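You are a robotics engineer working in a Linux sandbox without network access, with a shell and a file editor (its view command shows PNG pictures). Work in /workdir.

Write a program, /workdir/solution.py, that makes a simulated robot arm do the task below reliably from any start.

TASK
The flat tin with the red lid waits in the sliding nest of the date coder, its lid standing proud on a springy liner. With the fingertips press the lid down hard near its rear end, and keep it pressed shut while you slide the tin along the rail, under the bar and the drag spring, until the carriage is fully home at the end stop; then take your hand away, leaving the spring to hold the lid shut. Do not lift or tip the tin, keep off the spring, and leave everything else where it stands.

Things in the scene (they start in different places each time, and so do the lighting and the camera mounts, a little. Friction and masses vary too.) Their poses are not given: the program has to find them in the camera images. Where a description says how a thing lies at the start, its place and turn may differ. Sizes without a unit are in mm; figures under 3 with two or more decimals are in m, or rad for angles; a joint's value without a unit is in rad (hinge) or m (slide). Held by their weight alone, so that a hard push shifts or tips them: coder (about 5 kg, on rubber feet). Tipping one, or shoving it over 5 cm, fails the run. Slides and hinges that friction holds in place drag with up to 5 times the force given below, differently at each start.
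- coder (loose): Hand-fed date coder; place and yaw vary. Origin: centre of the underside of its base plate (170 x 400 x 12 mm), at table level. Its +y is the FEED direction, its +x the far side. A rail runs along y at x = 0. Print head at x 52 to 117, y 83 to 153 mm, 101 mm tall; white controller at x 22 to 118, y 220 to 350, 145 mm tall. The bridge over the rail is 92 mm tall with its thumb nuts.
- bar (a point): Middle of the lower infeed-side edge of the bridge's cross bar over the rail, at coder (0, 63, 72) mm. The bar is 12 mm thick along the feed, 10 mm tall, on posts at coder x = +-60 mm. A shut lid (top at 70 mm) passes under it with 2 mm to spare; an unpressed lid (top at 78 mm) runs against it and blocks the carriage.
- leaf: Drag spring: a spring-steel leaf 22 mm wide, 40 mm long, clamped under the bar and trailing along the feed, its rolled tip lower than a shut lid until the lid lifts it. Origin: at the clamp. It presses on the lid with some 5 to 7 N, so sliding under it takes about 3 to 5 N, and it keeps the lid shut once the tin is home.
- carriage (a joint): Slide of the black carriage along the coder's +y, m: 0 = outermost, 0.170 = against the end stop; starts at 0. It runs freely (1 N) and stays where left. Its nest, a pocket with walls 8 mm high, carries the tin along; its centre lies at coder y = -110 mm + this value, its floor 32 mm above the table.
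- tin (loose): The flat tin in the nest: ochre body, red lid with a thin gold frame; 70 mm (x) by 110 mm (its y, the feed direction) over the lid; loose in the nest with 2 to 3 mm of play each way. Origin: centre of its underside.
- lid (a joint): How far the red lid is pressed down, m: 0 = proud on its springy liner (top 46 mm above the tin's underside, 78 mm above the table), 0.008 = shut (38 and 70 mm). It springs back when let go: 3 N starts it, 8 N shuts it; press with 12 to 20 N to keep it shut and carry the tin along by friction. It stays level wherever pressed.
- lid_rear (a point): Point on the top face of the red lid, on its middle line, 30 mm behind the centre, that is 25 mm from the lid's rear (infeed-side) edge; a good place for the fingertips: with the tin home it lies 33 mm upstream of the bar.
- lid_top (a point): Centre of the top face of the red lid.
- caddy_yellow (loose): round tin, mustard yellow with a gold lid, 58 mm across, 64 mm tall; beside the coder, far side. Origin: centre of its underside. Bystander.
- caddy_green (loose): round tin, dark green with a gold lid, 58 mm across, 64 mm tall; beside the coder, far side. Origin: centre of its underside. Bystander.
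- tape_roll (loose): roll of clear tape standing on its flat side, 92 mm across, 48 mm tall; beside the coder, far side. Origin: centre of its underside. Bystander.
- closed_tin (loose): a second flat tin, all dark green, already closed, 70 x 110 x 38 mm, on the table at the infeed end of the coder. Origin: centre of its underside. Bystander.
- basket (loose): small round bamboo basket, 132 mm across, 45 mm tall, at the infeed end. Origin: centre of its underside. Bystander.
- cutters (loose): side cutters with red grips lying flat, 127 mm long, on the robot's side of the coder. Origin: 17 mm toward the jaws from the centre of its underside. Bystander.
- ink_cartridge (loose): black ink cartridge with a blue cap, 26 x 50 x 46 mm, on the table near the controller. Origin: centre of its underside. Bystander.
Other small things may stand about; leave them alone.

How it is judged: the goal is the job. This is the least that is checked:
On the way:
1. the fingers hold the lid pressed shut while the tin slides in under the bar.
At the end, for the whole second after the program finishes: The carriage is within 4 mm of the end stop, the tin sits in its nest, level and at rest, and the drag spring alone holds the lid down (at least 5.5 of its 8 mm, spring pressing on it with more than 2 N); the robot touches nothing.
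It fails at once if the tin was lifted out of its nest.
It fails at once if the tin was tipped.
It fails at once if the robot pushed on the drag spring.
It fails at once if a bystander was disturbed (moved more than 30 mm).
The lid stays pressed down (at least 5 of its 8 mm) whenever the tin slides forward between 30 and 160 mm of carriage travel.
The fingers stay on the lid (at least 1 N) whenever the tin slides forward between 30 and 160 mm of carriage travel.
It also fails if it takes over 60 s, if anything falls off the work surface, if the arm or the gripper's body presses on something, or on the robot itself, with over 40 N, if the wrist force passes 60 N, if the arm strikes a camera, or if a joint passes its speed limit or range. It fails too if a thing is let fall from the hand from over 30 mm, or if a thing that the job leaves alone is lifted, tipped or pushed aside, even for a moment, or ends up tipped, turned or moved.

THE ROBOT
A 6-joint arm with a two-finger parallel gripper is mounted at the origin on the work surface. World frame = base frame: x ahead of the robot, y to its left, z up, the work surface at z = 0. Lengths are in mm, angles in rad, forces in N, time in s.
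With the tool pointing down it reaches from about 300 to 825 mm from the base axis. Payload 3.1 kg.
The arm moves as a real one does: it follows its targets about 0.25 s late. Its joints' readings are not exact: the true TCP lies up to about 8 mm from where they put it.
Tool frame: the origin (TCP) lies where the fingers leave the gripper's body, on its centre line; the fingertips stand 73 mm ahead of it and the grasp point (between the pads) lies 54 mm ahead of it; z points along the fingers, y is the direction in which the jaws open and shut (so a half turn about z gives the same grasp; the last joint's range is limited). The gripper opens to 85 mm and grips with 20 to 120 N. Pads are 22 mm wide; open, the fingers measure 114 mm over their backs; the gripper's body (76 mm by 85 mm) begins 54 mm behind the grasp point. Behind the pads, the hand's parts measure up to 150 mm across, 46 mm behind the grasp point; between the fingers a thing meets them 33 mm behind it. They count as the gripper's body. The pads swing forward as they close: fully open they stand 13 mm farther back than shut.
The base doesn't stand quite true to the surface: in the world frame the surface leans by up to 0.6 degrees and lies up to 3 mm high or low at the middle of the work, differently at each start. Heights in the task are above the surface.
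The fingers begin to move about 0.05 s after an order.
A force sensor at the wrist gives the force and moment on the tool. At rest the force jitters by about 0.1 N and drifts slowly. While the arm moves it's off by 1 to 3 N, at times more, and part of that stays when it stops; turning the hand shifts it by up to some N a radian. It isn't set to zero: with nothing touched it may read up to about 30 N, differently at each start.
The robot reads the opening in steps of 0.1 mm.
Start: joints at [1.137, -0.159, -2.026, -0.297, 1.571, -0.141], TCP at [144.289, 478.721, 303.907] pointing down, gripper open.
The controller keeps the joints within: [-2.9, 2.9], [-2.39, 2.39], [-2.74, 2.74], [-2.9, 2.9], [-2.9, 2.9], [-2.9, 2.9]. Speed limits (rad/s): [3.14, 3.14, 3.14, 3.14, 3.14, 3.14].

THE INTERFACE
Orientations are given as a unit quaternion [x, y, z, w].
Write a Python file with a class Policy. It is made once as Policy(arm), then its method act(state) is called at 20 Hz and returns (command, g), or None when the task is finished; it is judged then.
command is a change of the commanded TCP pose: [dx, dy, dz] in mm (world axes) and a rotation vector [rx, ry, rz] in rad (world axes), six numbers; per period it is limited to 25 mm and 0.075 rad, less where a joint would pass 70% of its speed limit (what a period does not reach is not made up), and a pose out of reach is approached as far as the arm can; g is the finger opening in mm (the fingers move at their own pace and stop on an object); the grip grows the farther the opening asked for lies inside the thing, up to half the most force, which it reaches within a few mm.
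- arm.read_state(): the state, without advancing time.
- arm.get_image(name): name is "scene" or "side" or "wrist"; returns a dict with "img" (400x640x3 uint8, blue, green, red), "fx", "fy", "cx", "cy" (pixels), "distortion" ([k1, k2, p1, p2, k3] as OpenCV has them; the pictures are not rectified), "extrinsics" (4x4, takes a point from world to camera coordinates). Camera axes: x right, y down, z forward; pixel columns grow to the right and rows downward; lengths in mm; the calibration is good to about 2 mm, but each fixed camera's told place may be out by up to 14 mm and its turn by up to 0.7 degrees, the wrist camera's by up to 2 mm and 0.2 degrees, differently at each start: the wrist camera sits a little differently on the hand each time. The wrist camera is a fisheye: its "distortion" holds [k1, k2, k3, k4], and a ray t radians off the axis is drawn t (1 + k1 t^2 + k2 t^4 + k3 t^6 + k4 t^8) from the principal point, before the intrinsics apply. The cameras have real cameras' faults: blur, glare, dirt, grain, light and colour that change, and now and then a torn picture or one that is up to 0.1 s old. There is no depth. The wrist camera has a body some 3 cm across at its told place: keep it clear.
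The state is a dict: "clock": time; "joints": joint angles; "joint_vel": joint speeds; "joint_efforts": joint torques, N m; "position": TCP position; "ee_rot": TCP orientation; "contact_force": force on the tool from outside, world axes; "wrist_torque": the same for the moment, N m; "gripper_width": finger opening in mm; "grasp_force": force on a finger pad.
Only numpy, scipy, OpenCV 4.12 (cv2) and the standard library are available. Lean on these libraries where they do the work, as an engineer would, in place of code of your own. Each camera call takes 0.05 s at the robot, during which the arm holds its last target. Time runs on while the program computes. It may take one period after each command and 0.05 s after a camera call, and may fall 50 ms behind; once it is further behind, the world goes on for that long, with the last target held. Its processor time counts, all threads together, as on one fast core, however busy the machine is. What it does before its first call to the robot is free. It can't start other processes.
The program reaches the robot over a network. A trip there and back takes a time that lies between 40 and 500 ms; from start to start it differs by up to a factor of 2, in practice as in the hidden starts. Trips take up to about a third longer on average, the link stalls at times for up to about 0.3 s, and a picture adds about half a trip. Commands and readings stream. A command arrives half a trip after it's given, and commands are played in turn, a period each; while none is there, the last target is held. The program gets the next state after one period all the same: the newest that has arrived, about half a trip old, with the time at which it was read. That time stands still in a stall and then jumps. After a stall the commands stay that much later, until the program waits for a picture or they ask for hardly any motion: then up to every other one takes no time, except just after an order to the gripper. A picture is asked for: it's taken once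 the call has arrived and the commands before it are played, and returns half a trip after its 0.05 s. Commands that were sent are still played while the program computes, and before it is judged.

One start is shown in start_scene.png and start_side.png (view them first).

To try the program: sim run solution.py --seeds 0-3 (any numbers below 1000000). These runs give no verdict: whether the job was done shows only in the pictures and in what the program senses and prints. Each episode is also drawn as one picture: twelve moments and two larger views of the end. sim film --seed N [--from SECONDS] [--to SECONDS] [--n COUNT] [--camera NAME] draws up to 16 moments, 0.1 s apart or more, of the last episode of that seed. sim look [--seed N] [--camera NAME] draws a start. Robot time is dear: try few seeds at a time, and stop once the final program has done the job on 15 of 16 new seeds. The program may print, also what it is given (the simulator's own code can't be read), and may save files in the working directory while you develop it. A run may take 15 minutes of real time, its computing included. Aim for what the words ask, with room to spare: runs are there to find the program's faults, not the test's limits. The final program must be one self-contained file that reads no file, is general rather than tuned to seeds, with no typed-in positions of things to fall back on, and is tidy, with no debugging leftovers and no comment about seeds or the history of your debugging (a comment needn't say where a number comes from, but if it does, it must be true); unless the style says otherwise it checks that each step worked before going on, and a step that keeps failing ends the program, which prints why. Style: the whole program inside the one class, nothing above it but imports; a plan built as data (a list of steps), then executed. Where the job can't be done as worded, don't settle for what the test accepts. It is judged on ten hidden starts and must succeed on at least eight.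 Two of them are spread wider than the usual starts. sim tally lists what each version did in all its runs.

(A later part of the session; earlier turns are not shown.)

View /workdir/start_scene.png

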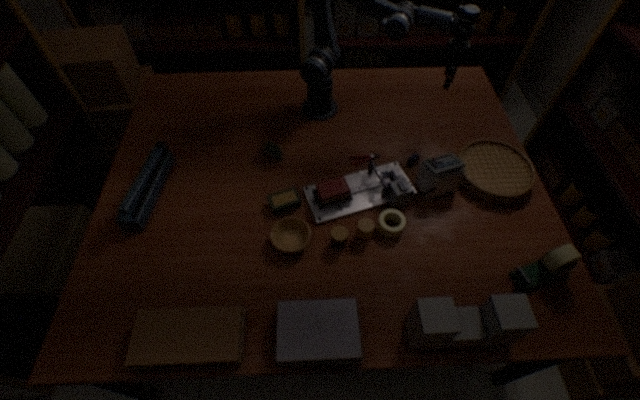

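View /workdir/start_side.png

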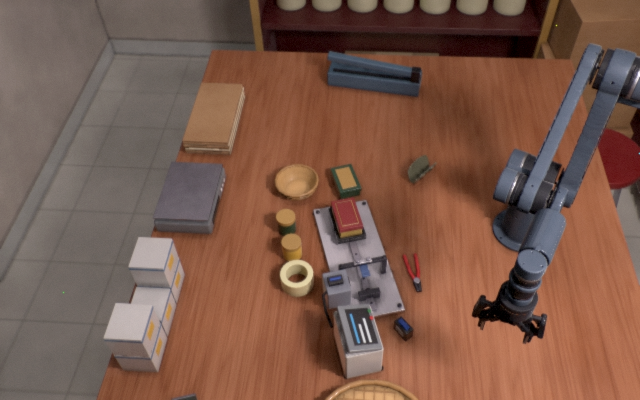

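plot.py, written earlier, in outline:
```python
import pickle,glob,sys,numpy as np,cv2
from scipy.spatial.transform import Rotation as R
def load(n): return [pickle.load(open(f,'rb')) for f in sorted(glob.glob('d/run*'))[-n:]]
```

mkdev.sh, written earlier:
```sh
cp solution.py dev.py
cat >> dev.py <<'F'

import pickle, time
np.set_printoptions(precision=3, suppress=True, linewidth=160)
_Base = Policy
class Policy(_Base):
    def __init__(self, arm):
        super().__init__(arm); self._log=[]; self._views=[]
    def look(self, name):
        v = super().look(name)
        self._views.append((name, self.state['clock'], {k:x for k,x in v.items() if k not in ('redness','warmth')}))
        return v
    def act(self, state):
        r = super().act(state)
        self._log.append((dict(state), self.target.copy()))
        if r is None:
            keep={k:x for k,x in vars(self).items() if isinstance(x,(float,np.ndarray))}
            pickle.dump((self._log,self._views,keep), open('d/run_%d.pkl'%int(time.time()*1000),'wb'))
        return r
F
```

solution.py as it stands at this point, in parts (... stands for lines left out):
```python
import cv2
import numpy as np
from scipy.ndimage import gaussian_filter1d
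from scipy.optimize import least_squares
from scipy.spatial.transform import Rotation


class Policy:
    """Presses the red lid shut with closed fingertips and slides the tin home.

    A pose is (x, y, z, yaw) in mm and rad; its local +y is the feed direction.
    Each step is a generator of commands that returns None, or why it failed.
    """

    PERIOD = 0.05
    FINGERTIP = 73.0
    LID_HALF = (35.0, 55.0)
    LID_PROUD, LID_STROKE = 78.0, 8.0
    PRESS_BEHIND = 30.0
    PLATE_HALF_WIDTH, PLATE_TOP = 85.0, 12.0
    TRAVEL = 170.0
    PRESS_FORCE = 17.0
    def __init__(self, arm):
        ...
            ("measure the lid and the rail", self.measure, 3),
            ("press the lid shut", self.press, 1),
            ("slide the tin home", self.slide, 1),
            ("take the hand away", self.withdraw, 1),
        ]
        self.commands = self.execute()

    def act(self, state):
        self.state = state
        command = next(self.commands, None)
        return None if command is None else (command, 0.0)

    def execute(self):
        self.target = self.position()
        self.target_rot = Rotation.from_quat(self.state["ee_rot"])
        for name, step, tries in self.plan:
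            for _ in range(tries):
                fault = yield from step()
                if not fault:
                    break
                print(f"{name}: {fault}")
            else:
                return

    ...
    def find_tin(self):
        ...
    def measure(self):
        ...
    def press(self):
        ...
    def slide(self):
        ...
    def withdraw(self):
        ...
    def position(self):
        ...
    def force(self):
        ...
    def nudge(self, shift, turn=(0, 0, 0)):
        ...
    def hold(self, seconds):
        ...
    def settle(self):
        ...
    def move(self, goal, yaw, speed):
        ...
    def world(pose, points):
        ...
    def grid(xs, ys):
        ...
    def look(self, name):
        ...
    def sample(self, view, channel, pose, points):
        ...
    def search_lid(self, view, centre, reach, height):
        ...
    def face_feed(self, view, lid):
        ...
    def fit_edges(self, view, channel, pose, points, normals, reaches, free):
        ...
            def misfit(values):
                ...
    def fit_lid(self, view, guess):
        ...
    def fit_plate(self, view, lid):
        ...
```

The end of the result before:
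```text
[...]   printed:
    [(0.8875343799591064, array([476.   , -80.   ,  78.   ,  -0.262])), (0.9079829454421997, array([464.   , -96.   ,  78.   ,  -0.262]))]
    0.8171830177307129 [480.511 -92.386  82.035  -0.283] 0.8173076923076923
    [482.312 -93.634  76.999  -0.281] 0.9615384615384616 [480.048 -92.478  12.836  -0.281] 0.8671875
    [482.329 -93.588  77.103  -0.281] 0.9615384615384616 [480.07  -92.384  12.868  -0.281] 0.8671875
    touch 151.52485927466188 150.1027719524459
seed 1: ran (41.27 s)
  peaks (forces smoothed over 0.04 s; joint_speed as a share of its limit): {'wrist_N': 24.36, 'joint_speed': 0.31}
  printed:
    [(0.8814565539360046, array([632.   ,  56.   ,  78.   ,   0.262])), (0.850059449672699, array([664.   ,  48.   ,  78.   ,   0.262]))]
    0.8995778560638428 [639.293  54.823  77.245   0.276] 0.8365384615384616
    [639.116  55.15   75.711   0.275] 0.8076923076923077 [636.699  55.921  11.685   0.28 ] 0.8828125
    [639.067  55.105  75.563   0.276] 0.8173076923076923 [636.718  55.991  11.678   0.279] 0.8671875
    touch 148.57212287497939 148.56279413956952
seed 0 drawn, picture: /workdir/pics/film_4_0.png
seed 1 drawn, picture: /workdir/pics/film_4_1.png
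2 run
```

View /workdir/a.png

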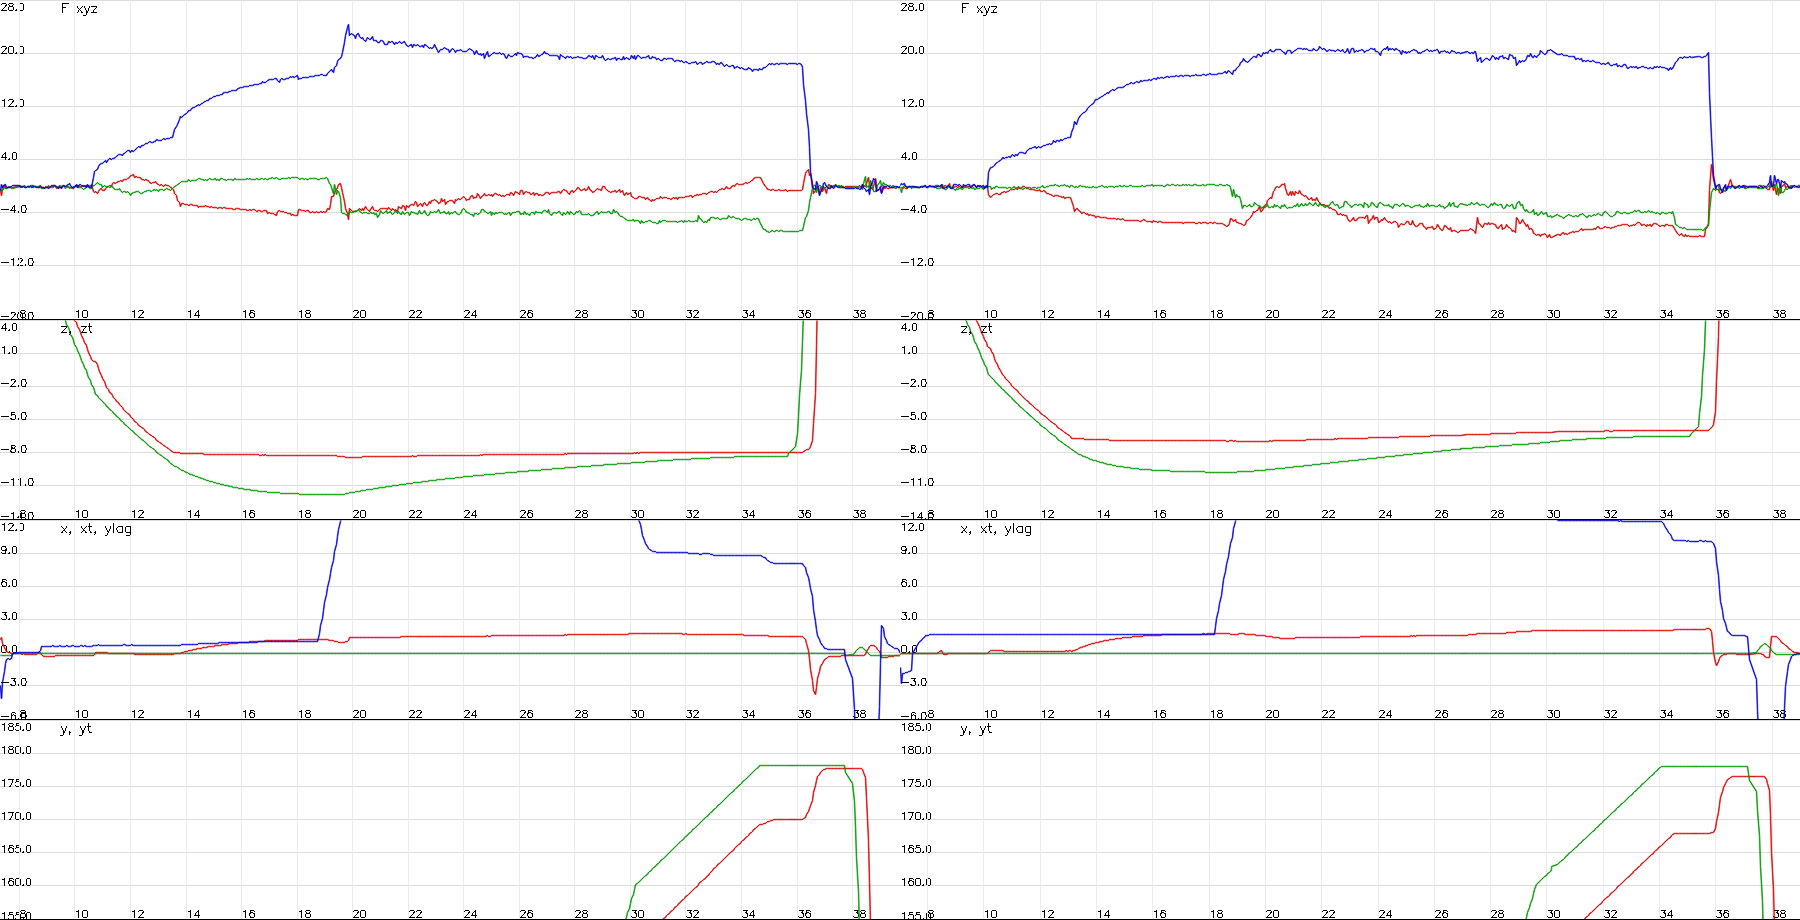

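```bash
cd /workdir; cat > v3.py <<'E'
from plot import *
rows=[]
for log,views,k in load(2):
    w=[v['img'][0:260,200:440] for n,t,v in views if n=='wrist']
    rows.append(np.hstack([w[i] for i in (2,3,4,5,6)]))
cv2.imwrite('a.png',cv2.resize(np.vstack(rows),None,fx=1.65,fy=1.65,interpolation=cv2.INTER_CUBIC))
E
python3 v3.py
```

View /workdir/a.png

View /workdir/pics/film_4_1.png

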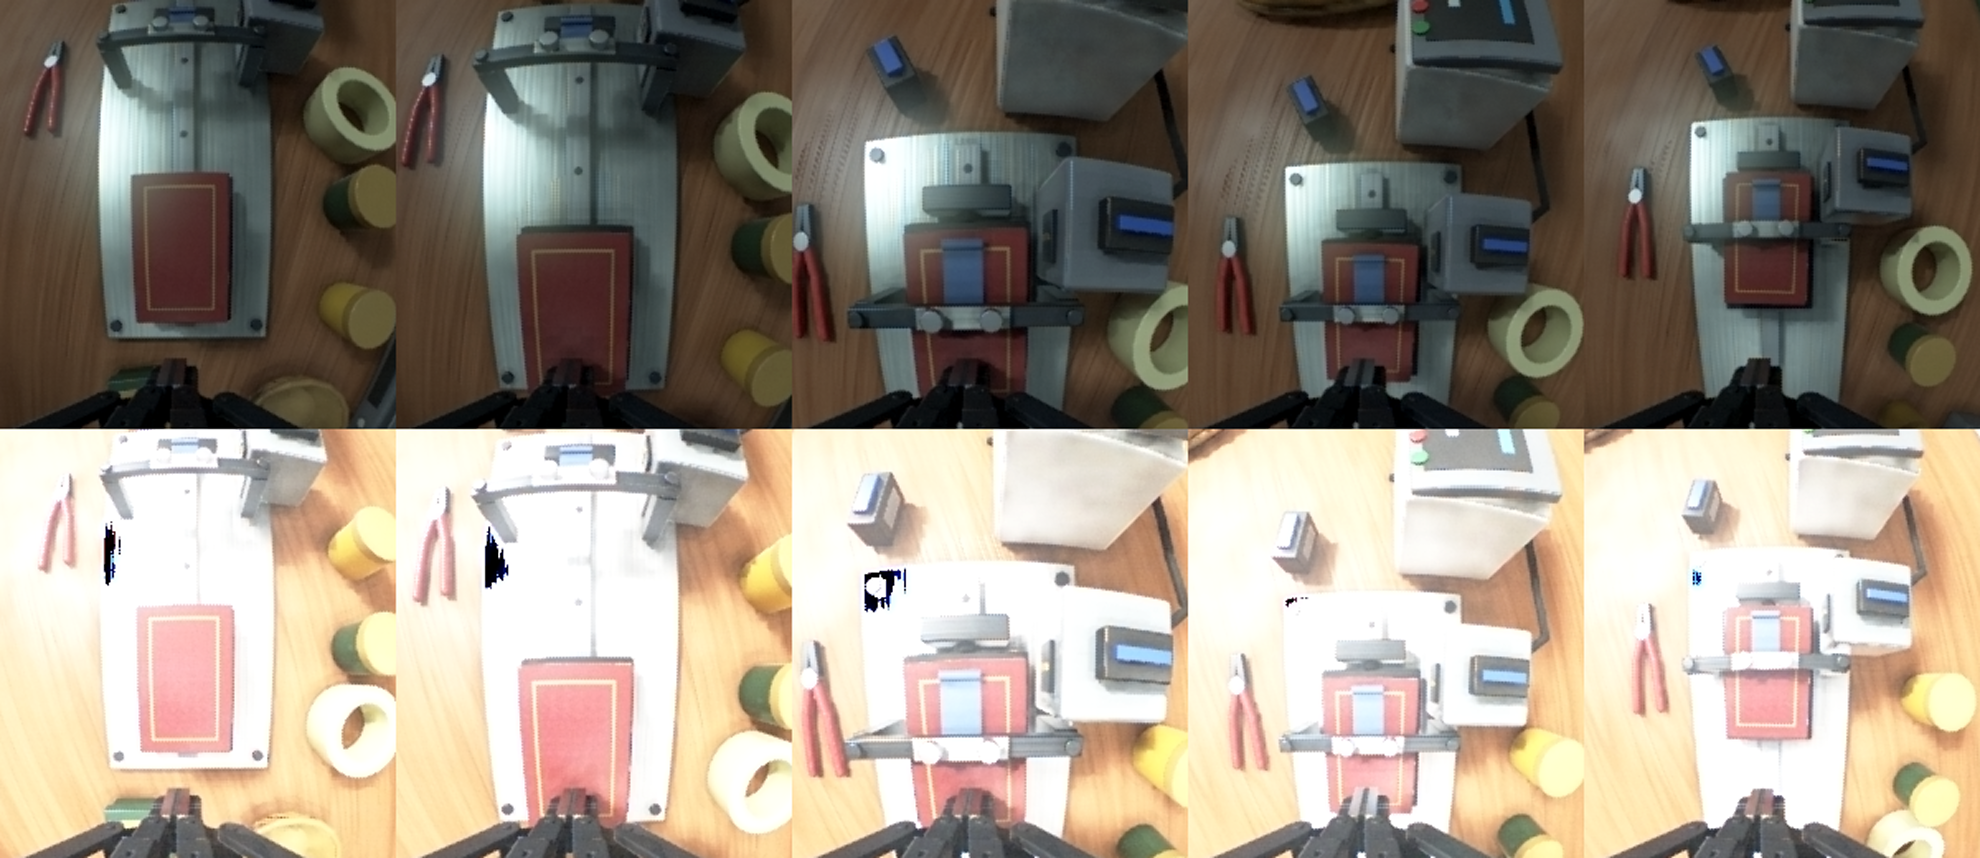

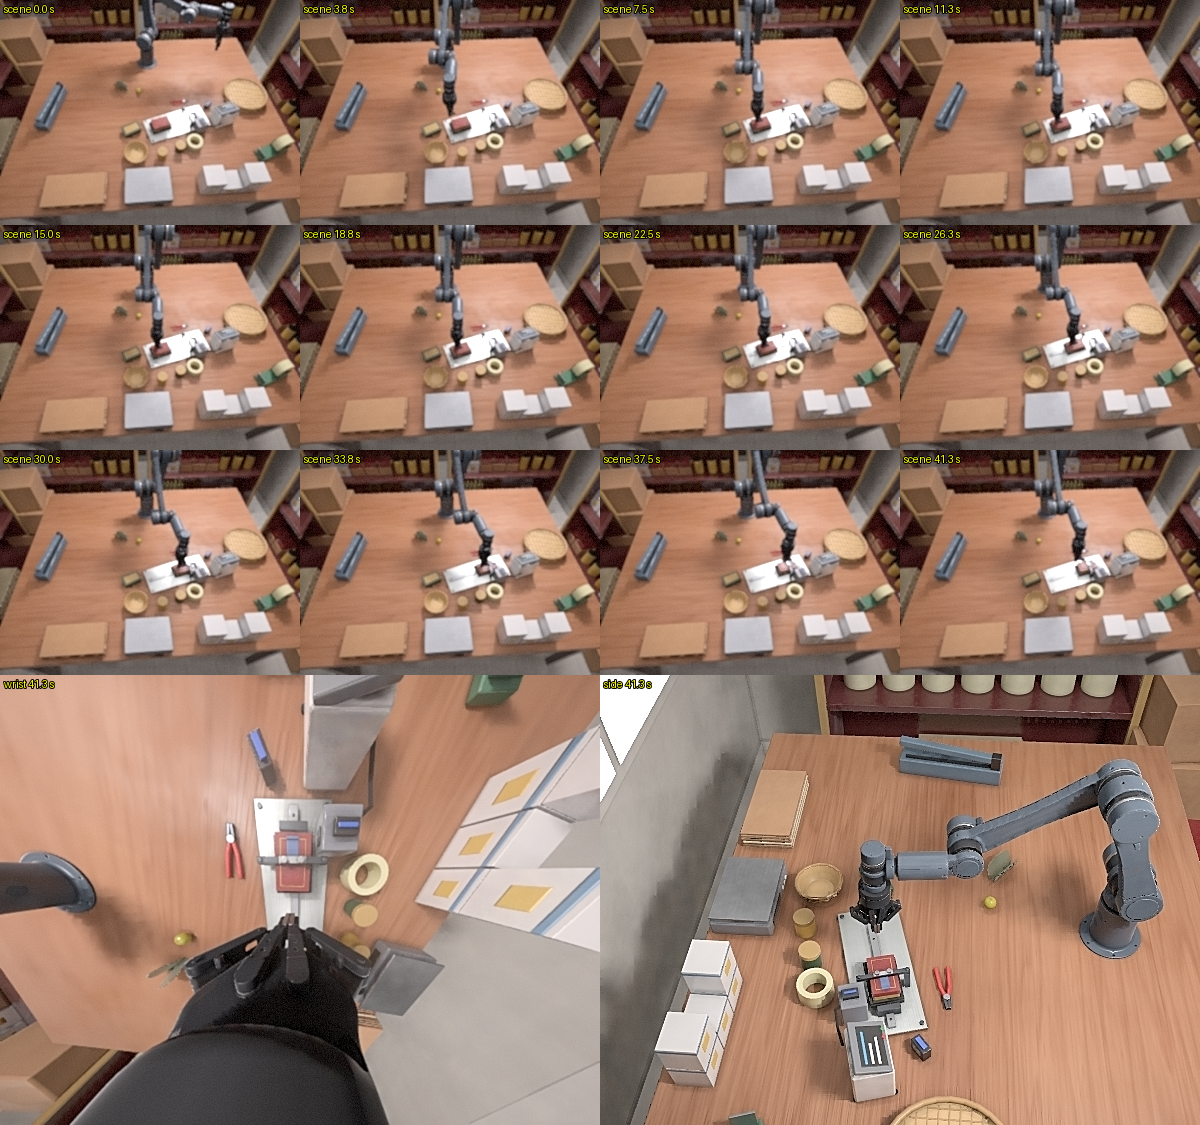

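```bash
cd /workdir; cat > solution.py <<'E'
import cv2
import numpy as np
from scipy.ndimage import gaussian_filter1d
from scipy.optimize import least_squares
from scipy.spatial.transform import Rotation


class Policy:
    """Presses the red lid shut with closed fingertips and slides the tin home.

    Units are mm, rad, N and s. A pose is (x, y, z, yaw), its local +y being the
    feed direction. Each step of the plan is a generator that yields commands and
    returns None if it worked, or else the reason why it did not.
    """

    PERIOD = 0.05
    TRIES = 3
    LAST_RETRY = 42.0           # a later retry would not finish in time

    FINGERTIP = 73.0            # ahead of the TCP
    LID_HALF = (35.0, 55.0)
    LID_PROUD, LID_SHUT = 78.0, 70.0
    PRESS_BEHIND = 30.0         # from the lid's centre to the fingertips
    PLATE_HALF_WIDTH, PLATE_TOP = 85.0, 12.0
    NEST_TO_PLATE_END = 90.0
    TRAVEL_TO_BAR, TRAVEL_HOME = 118.0, 170.0
    OVERRUN = 11.0              # half the gap between fingers and bar at home

    TOUCH_FORCE = 2.0
    PRESS_FORCE = 16.5
    FIRM_FORCE = 14.0
    PUSH_LIMIT = 16.0
    YIELD_GAIN = 0.01           # mm per period for each N of force error

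    def __init__(self, arm):
        cv2.setNumThreads(1)
        self.arm = arm
        self.state = None
        self.target = self.target_rot = None    # commanded TCP pose
        self.bias = np.zeros(3)                 # force reading with nothing touched
        self.lid = None                         # pose of the lid's top face
        self.rail = None                        # lid's starting place, with the rail's yaw
        self.grip_offset = 0.0                  # carriage travel minus the TCP's, while pressing
        self.touching = False
        # name, step, the step to go back to if it fails
        self.plan = [
            ("find tin", self.find_tin, "find tin"),
            ("view tin", self.view_tin, "find tin"),
            ("measure rail", self.measure_rail, "view tin"),
            ("press lid", self.press_lid, "locate lid"),
            ("slide home", self.slide_home, "locate lid"),
            ("let go", self.let_go, "let go"),
            ("locate lid", self.locate_lid, "locate lid"),
            ("confirm home", self.confirm_home, "press lid"),
        ]
        self.commands = self.execute()

    def act(self, state):
        self.state = state
        command = next(self.commands, None)
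        return None if command is None else (command, 0.0)

    def execute(self):
        self.adopt_pose()
        names = [name for name, _, _ in self.plan]
        failures = dict.fromkeys(names, 0)
        index = 0
        while index < len(self.plan):
            name, step, back = self.plan[index]
            fault = yield from step()
            if fault is None:
                index += 1
                continue
            print(f"{name}: {fault}")
            failures[name] += 1
            if self.touching:
                yield from self.let_go()
            if failures[name] >= self.TRIES or self.state["clock"] > self.LAST_RETRY:
                print(f"giving up: '{name}' failed and no try is left")
                return
            index = names.index(back)
        print(f"done: the tin is home after {self.travel(self.lid):.1f} mm")

    # Steps

    def find_tin(self):
        """Rough pose of the lid from the fixed camera that shows it best."""
        yield from self.hold(0.1)
        found = []
        for name in ("side", "scene"):
            view = self.look(name)
            score, lid = self.search_lid(view, (550.0, 0.0, self.LID_PROUD), (340.0, 500.0))
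            found.append((score, self.face_feed(view, lid)))
        score, self.lid = max(found, key=lambda entry: entry[0])
        if score < 0.55:
            return "no red lid in the fixed cameras' pictures"

    def view_tin(self):
        """Better pose of the lid from the wrist camera, well above everything."""
        yield from self.move(self.world(self.lid, (0, -85, 160)), self.lid[3], 250)
        score, lid = self.search_lid(self.look("wrist"), self.lid[:3], (140.0, 140.0))
        if score < 0.45:
            return "no red lid below the wrist camera"
        lid[3] += np.pi * np.round((self.lid[3] - lid[3]) / np.pi)
        self.lid = lid

    def measure_rail(self):
        """The tin is loose in its nest, so the rail's yaw is taken from the base plate."""
        yield from self.move_to_view(self.lid)
        fits = []
        for _ in range(3):
            view = self.look("wrist")
            lid, lid_share = self.fit_lid(view, self.lid)
            plate, plate_share = self.fit_plate(view, lid)
            nested = np.linalg.norm((lid - plate)[:2]) < 10 and abs(lid[3] - plate[3]) < 0.1
            if nested and min(lid_share, plate_share) > 0.45:
                fits.append((lid, plate))
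        if len(fits) < 2:
            return "the outlines of lid and base plate do not fit the pictures"
        self.lid, plate = np.median(fits, axis=0)
        self.lid[2] = (self.lid[2] + plate[2] + self.LID_PROUD - self.PLATE_TOP) / 2
        self.rail = np.r_[self.lid[:3], plate[3]]

    def press_lid(self):
        above = self.world(self.lid, (0, -self.PRESS_BEHIND, self.FINGERTIP + 11))
        yield from self.move(above, self.rail[3], 70)
        readings = []
        for command in self.hold(0.4):
            yield command
            readings.append(self.state["contact_force"])
        self.bias = np.mean(readings, axis=0)
        self.touching = True
        while self.force()[2] < self.TOUCH_FORCE:
            if self.target[2] < above[2] - 28:
                return "the fingertips met nothing"
            yield self.nudge((0, 0, -0.35))
        touch_height = self.position()[2]
        deadline = self.state["clock"] + 8
        while self.force()[2] < self.FIRM_FORCE:
            if self.state["clock"] > deadline:
                return "the pressing force did not build up"
            yield self.press_on(0.0, gain=1.6 * self.YIELD_GAIN)
        stroke = touch_height - self.position()[2]
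        if self.travel(self.lid) < self.TRAVEL_TO_BAR - 5 and stroke < 4:
            return f"the lid gave only {stroke:.1f} mm"
        self.grip_offset = self.travel(self.lid) - self.travel(self.position())

    def slide_home(self):
        """Feeds, only while pressing firmly, until the end stop halts the hand."""
        history = []
        speed = 0.0
        deadline = self.state["clock"] + 25
        while self.state["clock"] < deadline:
            clock = self.state["clock"]
            travel = self.travel(self.position()) + self.grip_offset
            _, along, down = self.force()
            self.lid[:2] = self.world(self.rail, (0, min(travel, self.TRAVEL_HOME), 0))[:2]
            history.append((clock, travel))
            earlier = np.interp(clock - 1.0, *np.transpose(history), left=-np.inf)
            near_home = travel > self.TRAVEL_HOME - 6
            if -along > self.PUSH_LIMIT:
                return None if near_home else f"the carriage is blocked at {travel:.0f} mm"
            halted = travel - earlier < 0.7 and -along > 5
            if near_home and halted or travel > self.TRAVEL_HOME + self.OVERRUN:
                return None
            cruise = np.interp(self.TRAVEL_HOME - travel, (12, 30), (5, 16))
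            speed = min(speed + 0.6, cruise * np.interp(down, (10, 12.5), (0, 1)))
            yield self.press_on(speed * self.PERIOD)
        return "the end stop was not reached in time"

    def let_go(self):
        """Eases off the push first, so that the hand does not spring toward the bar."""
        lead = self.travel(self.target) - self.travel(self.position())
        for _ in range(12):
            yield self.nudge(self.turn(self.rail[3], (0, -0.6 * lead / 12, 0)))
        clear = self.target + self.turn(self.rail[3], (0, -0.4 * lead, 35))
        yield from self.move(clear, self.rail[3], 30)
        if self.force()[2] > 6:
            return "the hand still touches something"
        self.touching = False

    def locate_lid(self):
        """Where the lid now lies along the rail."""
        yield from self.move_to_view(np.r_[self.lid[:3], self.rail[3]])
        view = self.look("wrist")
        centre = np.r_[self.lid[:2], self.rail[2] + self.LID_SHUT - self.LID_PROUD]
        _, guess = self.search_lid(view, centre, (200.0, 200.0), yaws=[self.rail[3]])
        lid, share = self.fit_lid(view, guess)
        if share < 0.45 or abs(self.turn(-self.rail[3], lid[:3] - self.rail[:3])[0]) > 12:
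            return "the lid is not seen on the rail"
        self.lid = np.r_[lid[:2], self.rail[2:]]

    def confirm_home(self):
        yield from self.hold(0.2)
        short = self.TRAVEL_HOME - self.travel(self.lid)
        if short > 2.5:
            return f"the tin is {short:.1f} mm short of home"

    # Motion

    def position(self):
        return np.array(self.state["position"], float)

    def force(self):
        """Contact force across the rail, along it and upward."""
        return self.turn(-self.rail[3], self.state["contact_force"] - self.bias)

    def travel(self, point):
        """How far along the rail a point lies from the lid's starting place."""
        return self.turn(-self.rail[3], point[:3] - self.rail[:3])[1]

    def adopt_pose(self):
        self.target = self.position()
        self.target_rot = Rotation.from_quat(self.state["ee_rot"])

    def nudge(self, shift, spin=(0, 0, 0)):
        self.target = self.target + shift
        self.target_rot = Rotation.from_rotvec(spin) * self.target_rot
        return np.r_[shift, spin]

    def press_on(self, feed, gain=YIELD_GAIN):
        """One period of feed that holds the pressing force and yields to the rail sideways."""
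        across, _, down = np.clip(gain * (self.force() - (0, 0, self.PRESS_FORCE)), -0.2, 0.2)
        return self.nudge(self.turn(self.rail[3], (across, feed, down)))

    def hold(self, seconds):
        for _ in range(round(seconds / self.PERIOD)):
            yield np.zeros(6)

    def move(self, goal, yaw, speed):
        """Swings round the base to the goal, tool down and camera toward the feed, and settles."""
        rot = Rotation.from_euler("xz", (np.pi, yaw + np.pi / 2))
        spin = (rot * self.target_rot.inv()).as_rotvec()
        seconds = max(np.linalg.norm(goal - self.target) / speed, np.linalg.norm(spin) / 0.6, 0.4)
        shares = (1 - np.cos(np.linspace(0, np.pi, int(seconds / self.PERIOD) + 1))) / 2
        first, last = (np.array([np.hypot(x, y), np.arctan2(y, x), z]) for x, y, z in (self.target, goal))
        for share, part in zip(shares[1:], np.diff(shares)):
            radius, bearing, z = first + share * (last - first)
            point = np.array([radius * np.cos(bearing), radius * np.sin(bearing), z])
            yield self.nudge(point - self.target, spin * part)
        yield from self.hold(0.6)
        calm = 0
        for command in self.hold(2.0):
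            calm = calm + 1 if np.abs(self.state["joint_vel"]).max() < 0.008 else 0
            if calm >= 4:
                break
            yield command
        self.adopt_pose()

    def move_to_view(self, lid):
        """Puts the wrist camera straight above the lid, the fingertips clear of the bridge."""
        yield from self.move(self.world(lid, (0, -75, self.FINGERTIP + 42)), lid[3], 90)

    # Geometry and vision

    @staticmethod
    def turn(yaw, vectors):
        return Rotation.from_euler("z", yaw).apply(vectors)

    def world(self, pose, points):
        return self.turn(pose[3], points) + pose[:3]

    @staticmethod
    def grid(xs, ys, z=0.0):
        x, y = np.meshgrid(xs, ys)
        return np.dstack([x, y, np.full(x.shape, z)])

    def look(self, name):
        """A picture with two colour ratios that depend little on the lighting.

        Redness sets the lid apart from all around it, warmth the wood from the plate.
        """
        view = dict(self.arm.get_image(name))
        smooth = cv2.GaussianBlur(view["img"].astype(np.float32), (0, 0), 0.6)
        blue, green, red = cv2.split(np.log(smooth + 8))
        view["redness"] = red + blue - 2 * green
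        view["warmth"] = red - blue
        return view

    def sample(self, view, channel, pose, points):
        """The channel's values at a 2-D array of points given in the pose's frame."""
        extrinsics = np.asarray(view["extrinsics"])
        rays = self.world(pose, points.reshape(-1, 3)) @ extrinsics[:3, :3].T + extrinsics[:3, 3]
        matrix = np.array([[view["fx"], 0, view["cx"]], [0, view["fy"], view["cy"]], [0, 0, 1]])
        distortion = np.asarray(view["distortion"], float)
        project = cv2.fisheye.projectPoints if len(distortion) == 4 else cv2.projectPoints
        pixels = project(rays[:, None], np.zeros(3), np.zeros(3), matrix, distortion)[0]
        pixels = pixels.reshape(*points.shape[:2], 2).astype(np.float32)
        return cv2.remap(view[channel], pixels, None, cv2.INTER_LINEAR)

    def search_lid(self, view, centre, reach, yaws=np.radians(np.arange(-90, 90, 4))):
        """Score and pose of the best lid-sized red rectangle in a level window."""
        cell, half = 3.0, 26
        xs, ys = (np.arange(-extent, extent, cell) for extent in reach)
        top = self.sample(view, "redness", np.r_[centre, 0], self.grid(xs, ys))
        span = np.arange(-half, half + 1) * cell
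        cells = self.grid(span, span).reshape(-1, 3)
        found = []
        for yaw in yaws:
            outside = (np.abs(self.turn(-yaw, cells)[:, :2]) - self.LID_HALF).max(axis=1)
            template = np.clip(0.5 - outside / cell, 0, 1).reshape(len(span), -1).astype(np.float32)
            likeness = cv2.matchTemplate(top, template, cv2.TM_CCOEFF_NORMED)
            contrast = cv2.matchTemplate(top, template, cv2.TM_CCOEFF) / (template.var() * template.size)
            _, score, _, (col, row) = cv2.minMaxLoc(likeness * np.clip(contrast / 0.25, 0, 1))
            found.append((score, np.r_[centre, yaw] + (xs[col + half], ys[row + half], 0, 0)))
        return max(found, key=lambda entry: entry[0])

    def face_feed(self, view, lid):
        """Turns the lid's pose toward the end beyond which the grey plate goes on."""
        ahead = self.grid(np.arange(-60, 61, 10), np.arange(110, 280, 10), self.PLATE_TOP - self.LID_PROUD)
        both = (lid, lid + (0, 0, 0, np.pi))
        return min(both, key=lambda pose: np.median(self.sample(view, "warmth", pose, ahead)))

    def fit_edges(self, view, channel, pose, edges, reaches):
        """Fits a level outline to the picture, searching ever closer to it.

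        Each edge is a point and the direction in which the channel rises there.
        Returns the pose and the share of the edges that agree with it.
        """
        points, normals = np.array(edges, float).transpose(1, 0, 2)
        eye = np.linalg.inv(view["extrinsics"])[:3, 3]

        def misfit(trial, rays):
            hits = eye + rays * (trial[2] - eye[2]) / rays[:, 2:]
            return ((self.turn(-trial[3], hits - trial[:3]) - points) * normals).sum(axis=1)

        for reach in reaches:
            offsets = np.arange(-reach - 2, reach + 2.1, 0.25)
            profiles = self.sample(view, channel, pose, points[:, None] + offsets[:, None] * normals[:, None])
            steepest = gaussian_filter1d(profiles, 4, axis=1, order=1, mode="nearest").argmax(axis=1)
            rays = self.world(pose, points + offsets[steepest, None] * normals) - eye
            fit = least_squares(misfit, pose, args=(rays,), loss="cauchy", f_scale=reach / 6, x_scale="jac")
            pose = fit.x
        return pose, np.mean(np.abs(fit.fun) < 1.0)

    def fit_lid(self, view, guess):
        half_x, half_y = self.LID_HALF
        edges = [((side * half_x, y, 0), (-side, 0, 0)) for side in (-1, 1) for y in range(-48, 49, 3)]
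        edges += [((x, end * half_y, 0), (0, -end, 0)) for end in (-1, 1) for x in range(-28, 29, 2)]
        return self.fit_edges(view, "redness", guess, edges, (5, 3, 2))

    def fit_plate(self, view, lid):
        """Pose of the plate's top face below the nest, the carriage being outermost."""
        half_x = self.PLATE_HALF_WIDTH
        edges = [((side * half_x, y, 0), (side, 0, 0)) for side in (-1, 1) for y in range(-80, 160, 4)]
        edges += [((side * x, -self.NEST_TO_PLATE_END, 0), (0, -1, 0)) for side in (-1, 1) for x in range(52, 81, 4)]
        guess = lid + (0, 0, self.PLATE_TOP - self.LID_PROUD, 0)
        return self.fit_edges(view, "warmth", guess, edges, (14, 6, 3))
E
python3 - <<'E'
s=open('/workdir/mkdev.sh').read()
s=s.replace("    def act(self","""    def search_lid(self,*a,**k):
        r=super().search_lid(*a,**k); self._s=getattr(self,'_s',[])+[round(r[0],2)]; return r
    def fit_edges(self,*a,**k):
        r=super().fit_edges(*a,**k); self._f=getattr(self,'_f',[])+[np.r_[r[0],r[1]]]; return r
    def let_go(self):
        print('end: travel %.1f'%(self.travel(self.position())+self.grip_offset),'F',self.force(),'t',self.state['clock'],'offset %.1f'%self.grip_offset)
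        self.look('wrist')
        return (yield from super().let_go())
    def act(self""")
s=s.replace("            keep=","            print('scores',self._s,'shares',np.array(self._f)[:,4].round(2)); print('lid',self._f[0][:4],'plate',self._f[1][:4],'last',self._f[-1][:4]) \n            keep=")
open('/workdir/mkdev.sh','w').write(s)
s=open('/workdir/plot.py').read()
s=s.replace("k['yaw']","k['rail'][3]").replace("k['lid']","k['rail']").replace("o=T[i+30]","o=T[i+15]")
open('/workdir/plot.py','w').write(s)
E
sh mkdev.sh; sim run dev.py --seeds 1-3; python3 plot.py 3
```

View /workdir/a.png

```text
seed 1: ran (36.13 s, 0.16 s of it while the program computed)
  peaks (forces smoothed over 0.04 s; joint_speed as a share of its limit): {'wrist_N': 21.11, 'joint_speed': 0.29}
  printed:
    end: travel 175.5 F [  1.335 -16.466  15.082] t 30.2083 offset 30.2
    done: the tin is home after 172.3 mm
    scores [0.89, 0.9, 0.86, 0.73] shares [0.78 0.85 0.75 0.85 0.77 0.84 0.88]
    lid [639.478  55.738  73.774   0.285] plate [636.608  56.166  11.013   0.277] last [590.813 221.049  73.114   0.25 ]
seed 2: ran (34.66 s, 0.15 s of it while the program computed)
  peaks (forces smoothed over 0.04 s; joint_speed as a share of its limit): {'wrist_N': 35.23, 'joint_speed': 0.28}
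  printed:
    end: travel 173.5 F [ -6.523 -16.428  23.472] t 28.1667 offset 30.0
    done: the tin is home after 171.9 mm
    scores [0.88, 0.92, 0.94, 0.6] shares [0.99 0.94 0.99 0.94 0.99 0.96 0.84]
    lid [470.812 -13.661  73.299  -0.234] plate [469.842 -13.092   8.371  -0.236] last [510.949 153.319  73.731  -0.246]
seed 3: ran (33.46 s, 0.16 s of it while the program computed)
  peaks (forces smoothed over 0.04 s; joint_speed as a share of its limit): {'wrist_N': 25.47, 'joint_speed': 0.33}
  printed:
    end: travel 174.0 F [ -1.423 -16.062  17.13 ] t 27.575 offset 30.2
    done: the tin is home after 173.1 mm
    scores [0.84, 0.88, 0.95, 0.81] shares [0.73 0.88 0.73 0.88 0.73 0.89 0.93]
    lid [434.205 -41.574  71.396   0.061] plate [433.464 -41.313   7.724   0.061] last [422.952 131.196  74.614   0.044]
seed 1 drawn, picture: /workdir/pics/film_7_1.png
seed 2 drawn, picture: /workdir/pics/film_7_2.png
seed 3 drawn, picture: /workdir/pics/film_7_3.png
3 run
```

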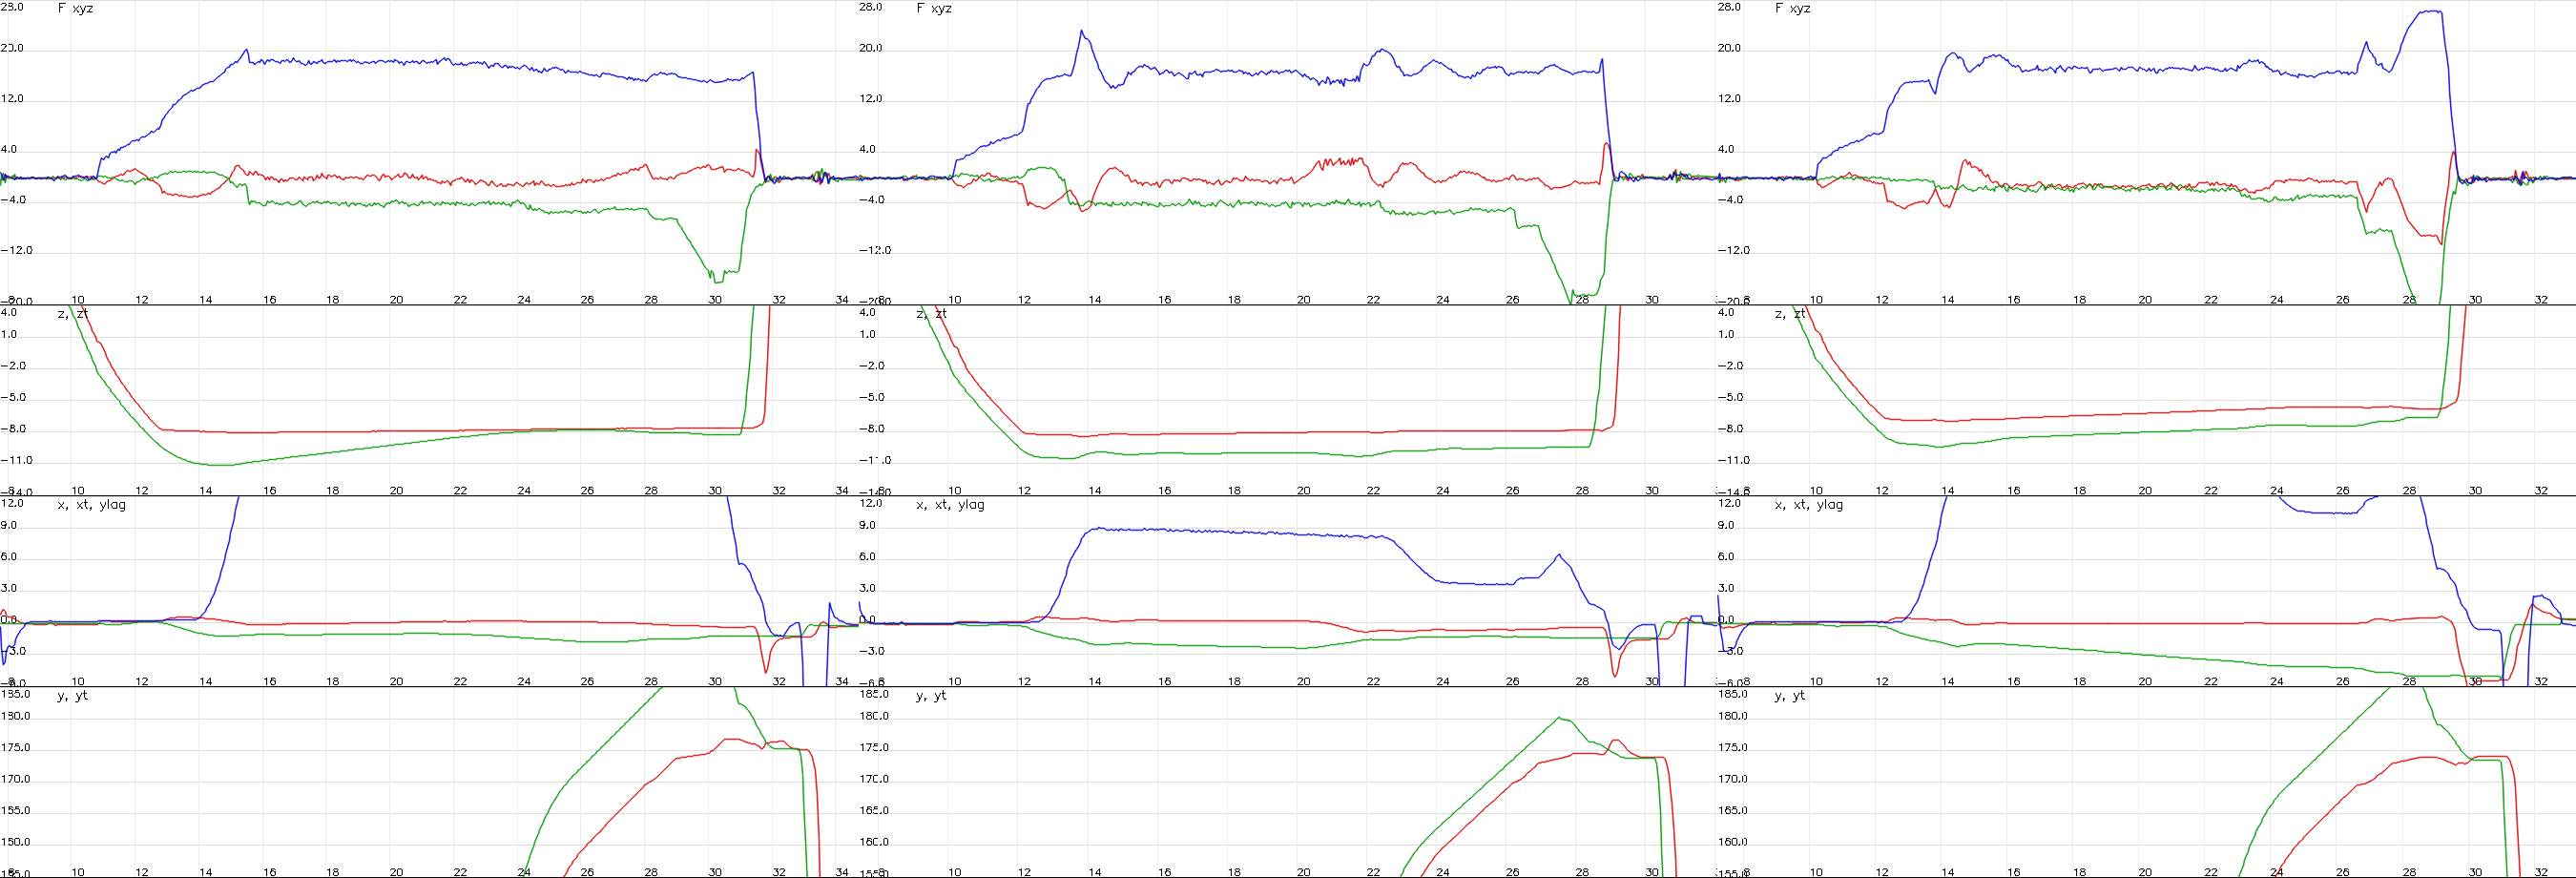

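```bash
cd /workdir; cat > v4.py <<'E'
from plot import *
from solution import Policy
p=Policy(None);tiles=[]
for log,views,k in load(int(sys.argv[1])):
    t=np.array([s['clock'] for s,_ in log]);P=np.array([s['position'] for s,_ in log]);F=np.array([s['contact_force'] for s,_ in log])-k['bias']
    on=np.where((F[:,2]>10)&(P[:,2]<k['rail'][2]+75))[0];i=on[-1];z0=P[i-12,2]
    if len(sys.argv)>2: print([(round(float(P[j,2]-z0),1),round(float(F[j,2]),1)) for j in range(i,i+12)])
    row=[]
    for v in (views[-2][2],views[-1][2]):
        pose=k['rail']+(0,0,-8,0)
        w=p.sample(v,'img',pose,p.grid(np.arange(-55,55,.5),np.arange(270,100,-.5)))
        if w.mean()<110: w=(255*(w/255.)**.55).astype(np.uint8)
        row.append(w)
    tiles.append(np.hstack(row))
while len(tiles)%4: tiles.append(tiles[0]*0)
cv2.imwrite('b.png',np.vstack([np.hstack(tiles[i:i+4]) for i in range(0,len(tiles),4)]))
E
python3 v4.py 3 p
```

View /workdir/b.png

```text
[(0.1, 10.8), (0.2, 8.9), (0.2, 6.0), (0.3, 3.4), (0.5, 1.8), (1.3, -0.1), (3.1, -0.4), (6.4, 0.2), (10.6, 0.2), (14.3, -0.3), (17.6, -0.3), (20.5, -0.8)]
[(0.1, 11.1), (0.2, 8.0), (0.2, 5.4), (0.3, 3.6), (0.5, 0.8), (1.4, -0.5), (4.1, -0.5), (7.2, -0.4), (10.4, 0.7), (13.4, 1.0), (15.8, 0.7), (18.4, 0.6)]
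[(0.3, 13.7), (0.4, 9.9), (0.5, 7.3), (0.6, 4.6), (0.7, 1.9), (1.2, 0.5), (2.6, -0.6), (4.2, -0.7), (6.3, -0.9), (8.3, -0.3), (10.7, -0.1), (12.3, -0.8)]
```

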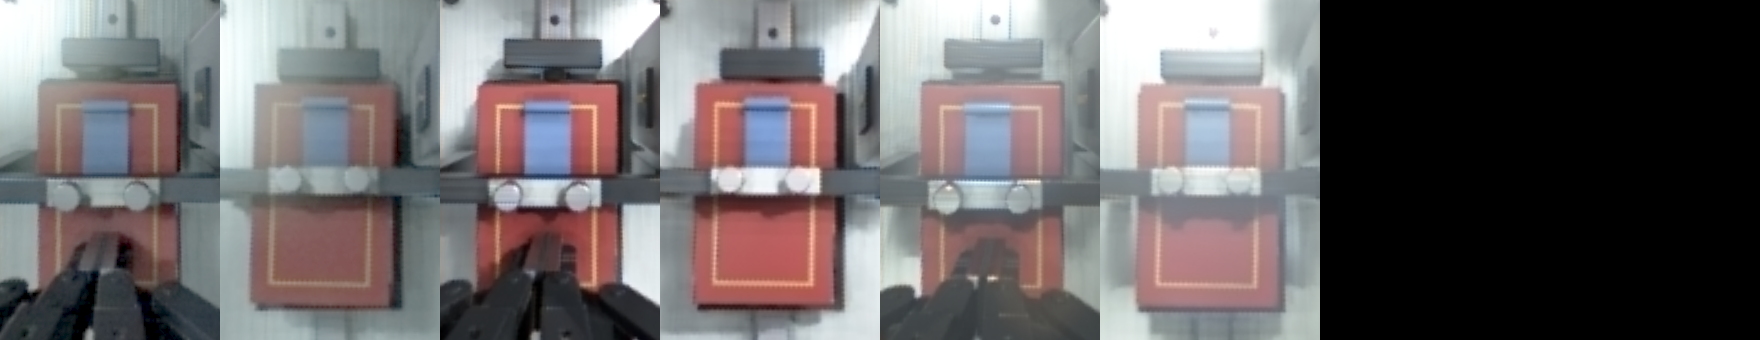

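```bash
cd /workdir; python3 - <<'E'
s=open('solution.py').read()
a=s.index("    def slide_home");b=s.index("    def locate_lid")
s=s[:a]+'''    def slide_home(self):
        """Feeds, only while pressing firmly, until the end stop pushes back."""
        speed, drag = 0.0, self.USUAL_DRAG
        shut_height = self.position()[2]
        deadline = self.state["clock"] + 22
        while self.state["clock"] < deadline:
            travel = self.travel(self.position()) + self.grip_offset
            to_go = self.TRAVEL_HOME - travel
            _, along, down = self.force()
            push = -along
            self.lid[:2] = self.world(self.rail, (0, min(travel, self.TRAVEL_HOME), 0))[:2]
            if self.position()[2] < shut_height - 7:
                return "the fingertips slid off the lid"
            if to_go > 4:
                if push > self.PUSH_LIMIT:
                    return f"the carriage is blocked at {travel:.0f} mm"
                drag += 0.05 * (push - drag)
            elif push > min(drag + self.STOP_RISE, self.PUSH_LIMIT) or to_go < -self.OVERRUN:
                return None
            cruise = np.interp(to_go, (4, 12, 30), (3, 5, 16))
            speed = min(speed + 0.4, cruise * np.interp(down, (10, 12.5), (0, 1)))
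            yield self.press_on(speed * self.PERIOD)
        return "the end stop was not reached in time"

    def let_go(self):
        """Eases off the push first, so that the hand does not spring toward the bar."""
        lead = self.travel(self.target) - self.travel(self.position())
        for _ in range(12):
            yield self.press_on(-0.6 * lead / 12)
        for _ in range(20):
            yield self.nudge(self.turn(self.rail[3], (0, -0.4 * lead / 20, 0.35)))
        yield from self.move(self.target + (0, 0, 30), self.rail[3], 40)
        if self.force()[2] > 6:
            return "the hand still touches something"
        self.touching = False

'''+s[b:]
s=s.replace("""    PUSH_LIMIT = 16.0
""","""    USUAL_DRAG = 6.0
    STOP_RISE = 5.0             # push above the running drag that marks the end stop
    PUSH_LIMIT = 16.0
""").replace("PRESS_FORCE = 16.5","PRESS_FORCE = 16.0").replace("FIRM_FORCE = 14.0","FIRM_FORCE = 13.5")
open('solution.py','w').write(s)
E
sh mkdev.sh; cp dev.py inj.py; cat >> inj.py <<'E'
_B2=Policy
class Policy(_B2):
    def slide_home(self):
        if hasattr(self,'_once'): return (yield from super().slide_home())
        self._once=1
        for c in super().slide_home():
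            if self.travel(self.lid)>135: return 'injected stop'
            yield c
E
sim run inj.py --seeds 4;  sim run dev.py --seeds 5-7; python3 plot.py 4 s; python3 v4.py 4
```

View /workdir/a.png

View /workdir/b.png

```text
seed 4: ran (49.09 s, 0.07 s of it while the program computed)
  peaks (forces smoothed over 0.04 s; joint_speed as a share of its limit): {'wrist_N': 24.3, 'joint_speed': 0.25}
  printed:
    slide home: injected stop
    end: travel 135.7 F [-0.772 -2.829 15.953] t 23.0833 offset 29.9
    confirm home: the tin is 29.9 mm short of home
    end: travel 173.0 F [-2.479 -9.072 17.834] t 42.3583 offset 29.2
    done: the tin is home after 172.0 mm
    scores [0.79, 0.67, 0.94, 0.84, 0.79] shares [1.   0.99 1.   0.99 1.   0.99 0.71 0.79]
    lid [592.428  -1.075  73.022  -0.242] plate [591.084  -0.345  12.564  -0.239] last [633.868 165.891  72.519  -0.273]
seed 4 drawn, picture: /workdir/pics/film_8_4.png
1 run
seed 5: ran (38.73 s, 0.16 s of it while the program computed)
  peaks (forces smoothed over 0.04 s; joint_speed as a share of its limit): {'wrist_N': 21.07, 'joint_speed': 0.27}
  printed:
    end: travel 174.6 F [-2.341 -9.678 17.806] t 31.1833 offset 32.2
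    done: the tin is home after 173.0 mm
    scores [0.87, 0.89, 0.94, 0.79] shares [0.73 0.9  0.72 0.93 0.71 0.95 0.77]
    lid [593.919 -27.373  71.55   -0.119] plate [594.26  -26.116   9.104  -0.116] last [615.561 144.07   77.     -0.134]
seed 6: ran (35.33 s, 0.17 s of it while the program computed)
  peaks (forces smoothed over 0.04 s; joint_speed as a share of its limit): {'wrist_N': 21.88, 'joint_speed': 0.3}
  printed:
    end: travel 173.1 F [-2.189 -9.595 17.738] t 28.9167 offset 30.1
    done: the tin is home after 172.0 mm
    scores [0.88, 0.38, 0.91, 0.8] shares [1.   0.9  0.98 0.94 0.99 0.96 0.75]
    lid [485.155  -8.953  76.922  -0.067] plate [482.661  -9.035  16.234  -0.064] last [496.459 162.529  78.804  -0.084]
seed 7: ran (36.18 s, 0.12 s of it while the program computed)
  peaks (forces smoothed over 0.04 s; joint_speed as a share of its limit): {'wrist_N': 22.54, 'joint_speed': 0.31}
  printed:
    end: travel 172.9 F [ -1.742 -10.565  17.806] t 29.7583 offset 30.2
    done: the tin is home after 171.4 mm
    scores [0.87, 0.88, 0.93, 0.79] shares [0.92 0.75 0.9  0.76 0.95 0.78 0.89]
    lid [442.502 -55.531  74.825  -0.158] plate [442.042 -55.232  14.142  -0.147] last [468.989 113.804  76.438  -0.189]
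seed 5 drawn, picture: /workdir/pics/film_11_5.png
seed 6 drawn, picture: /workdir/pics/film_11_6.png
seed 7 drawn, picture: /workdir/pics/film_11_7.png
3 run
```

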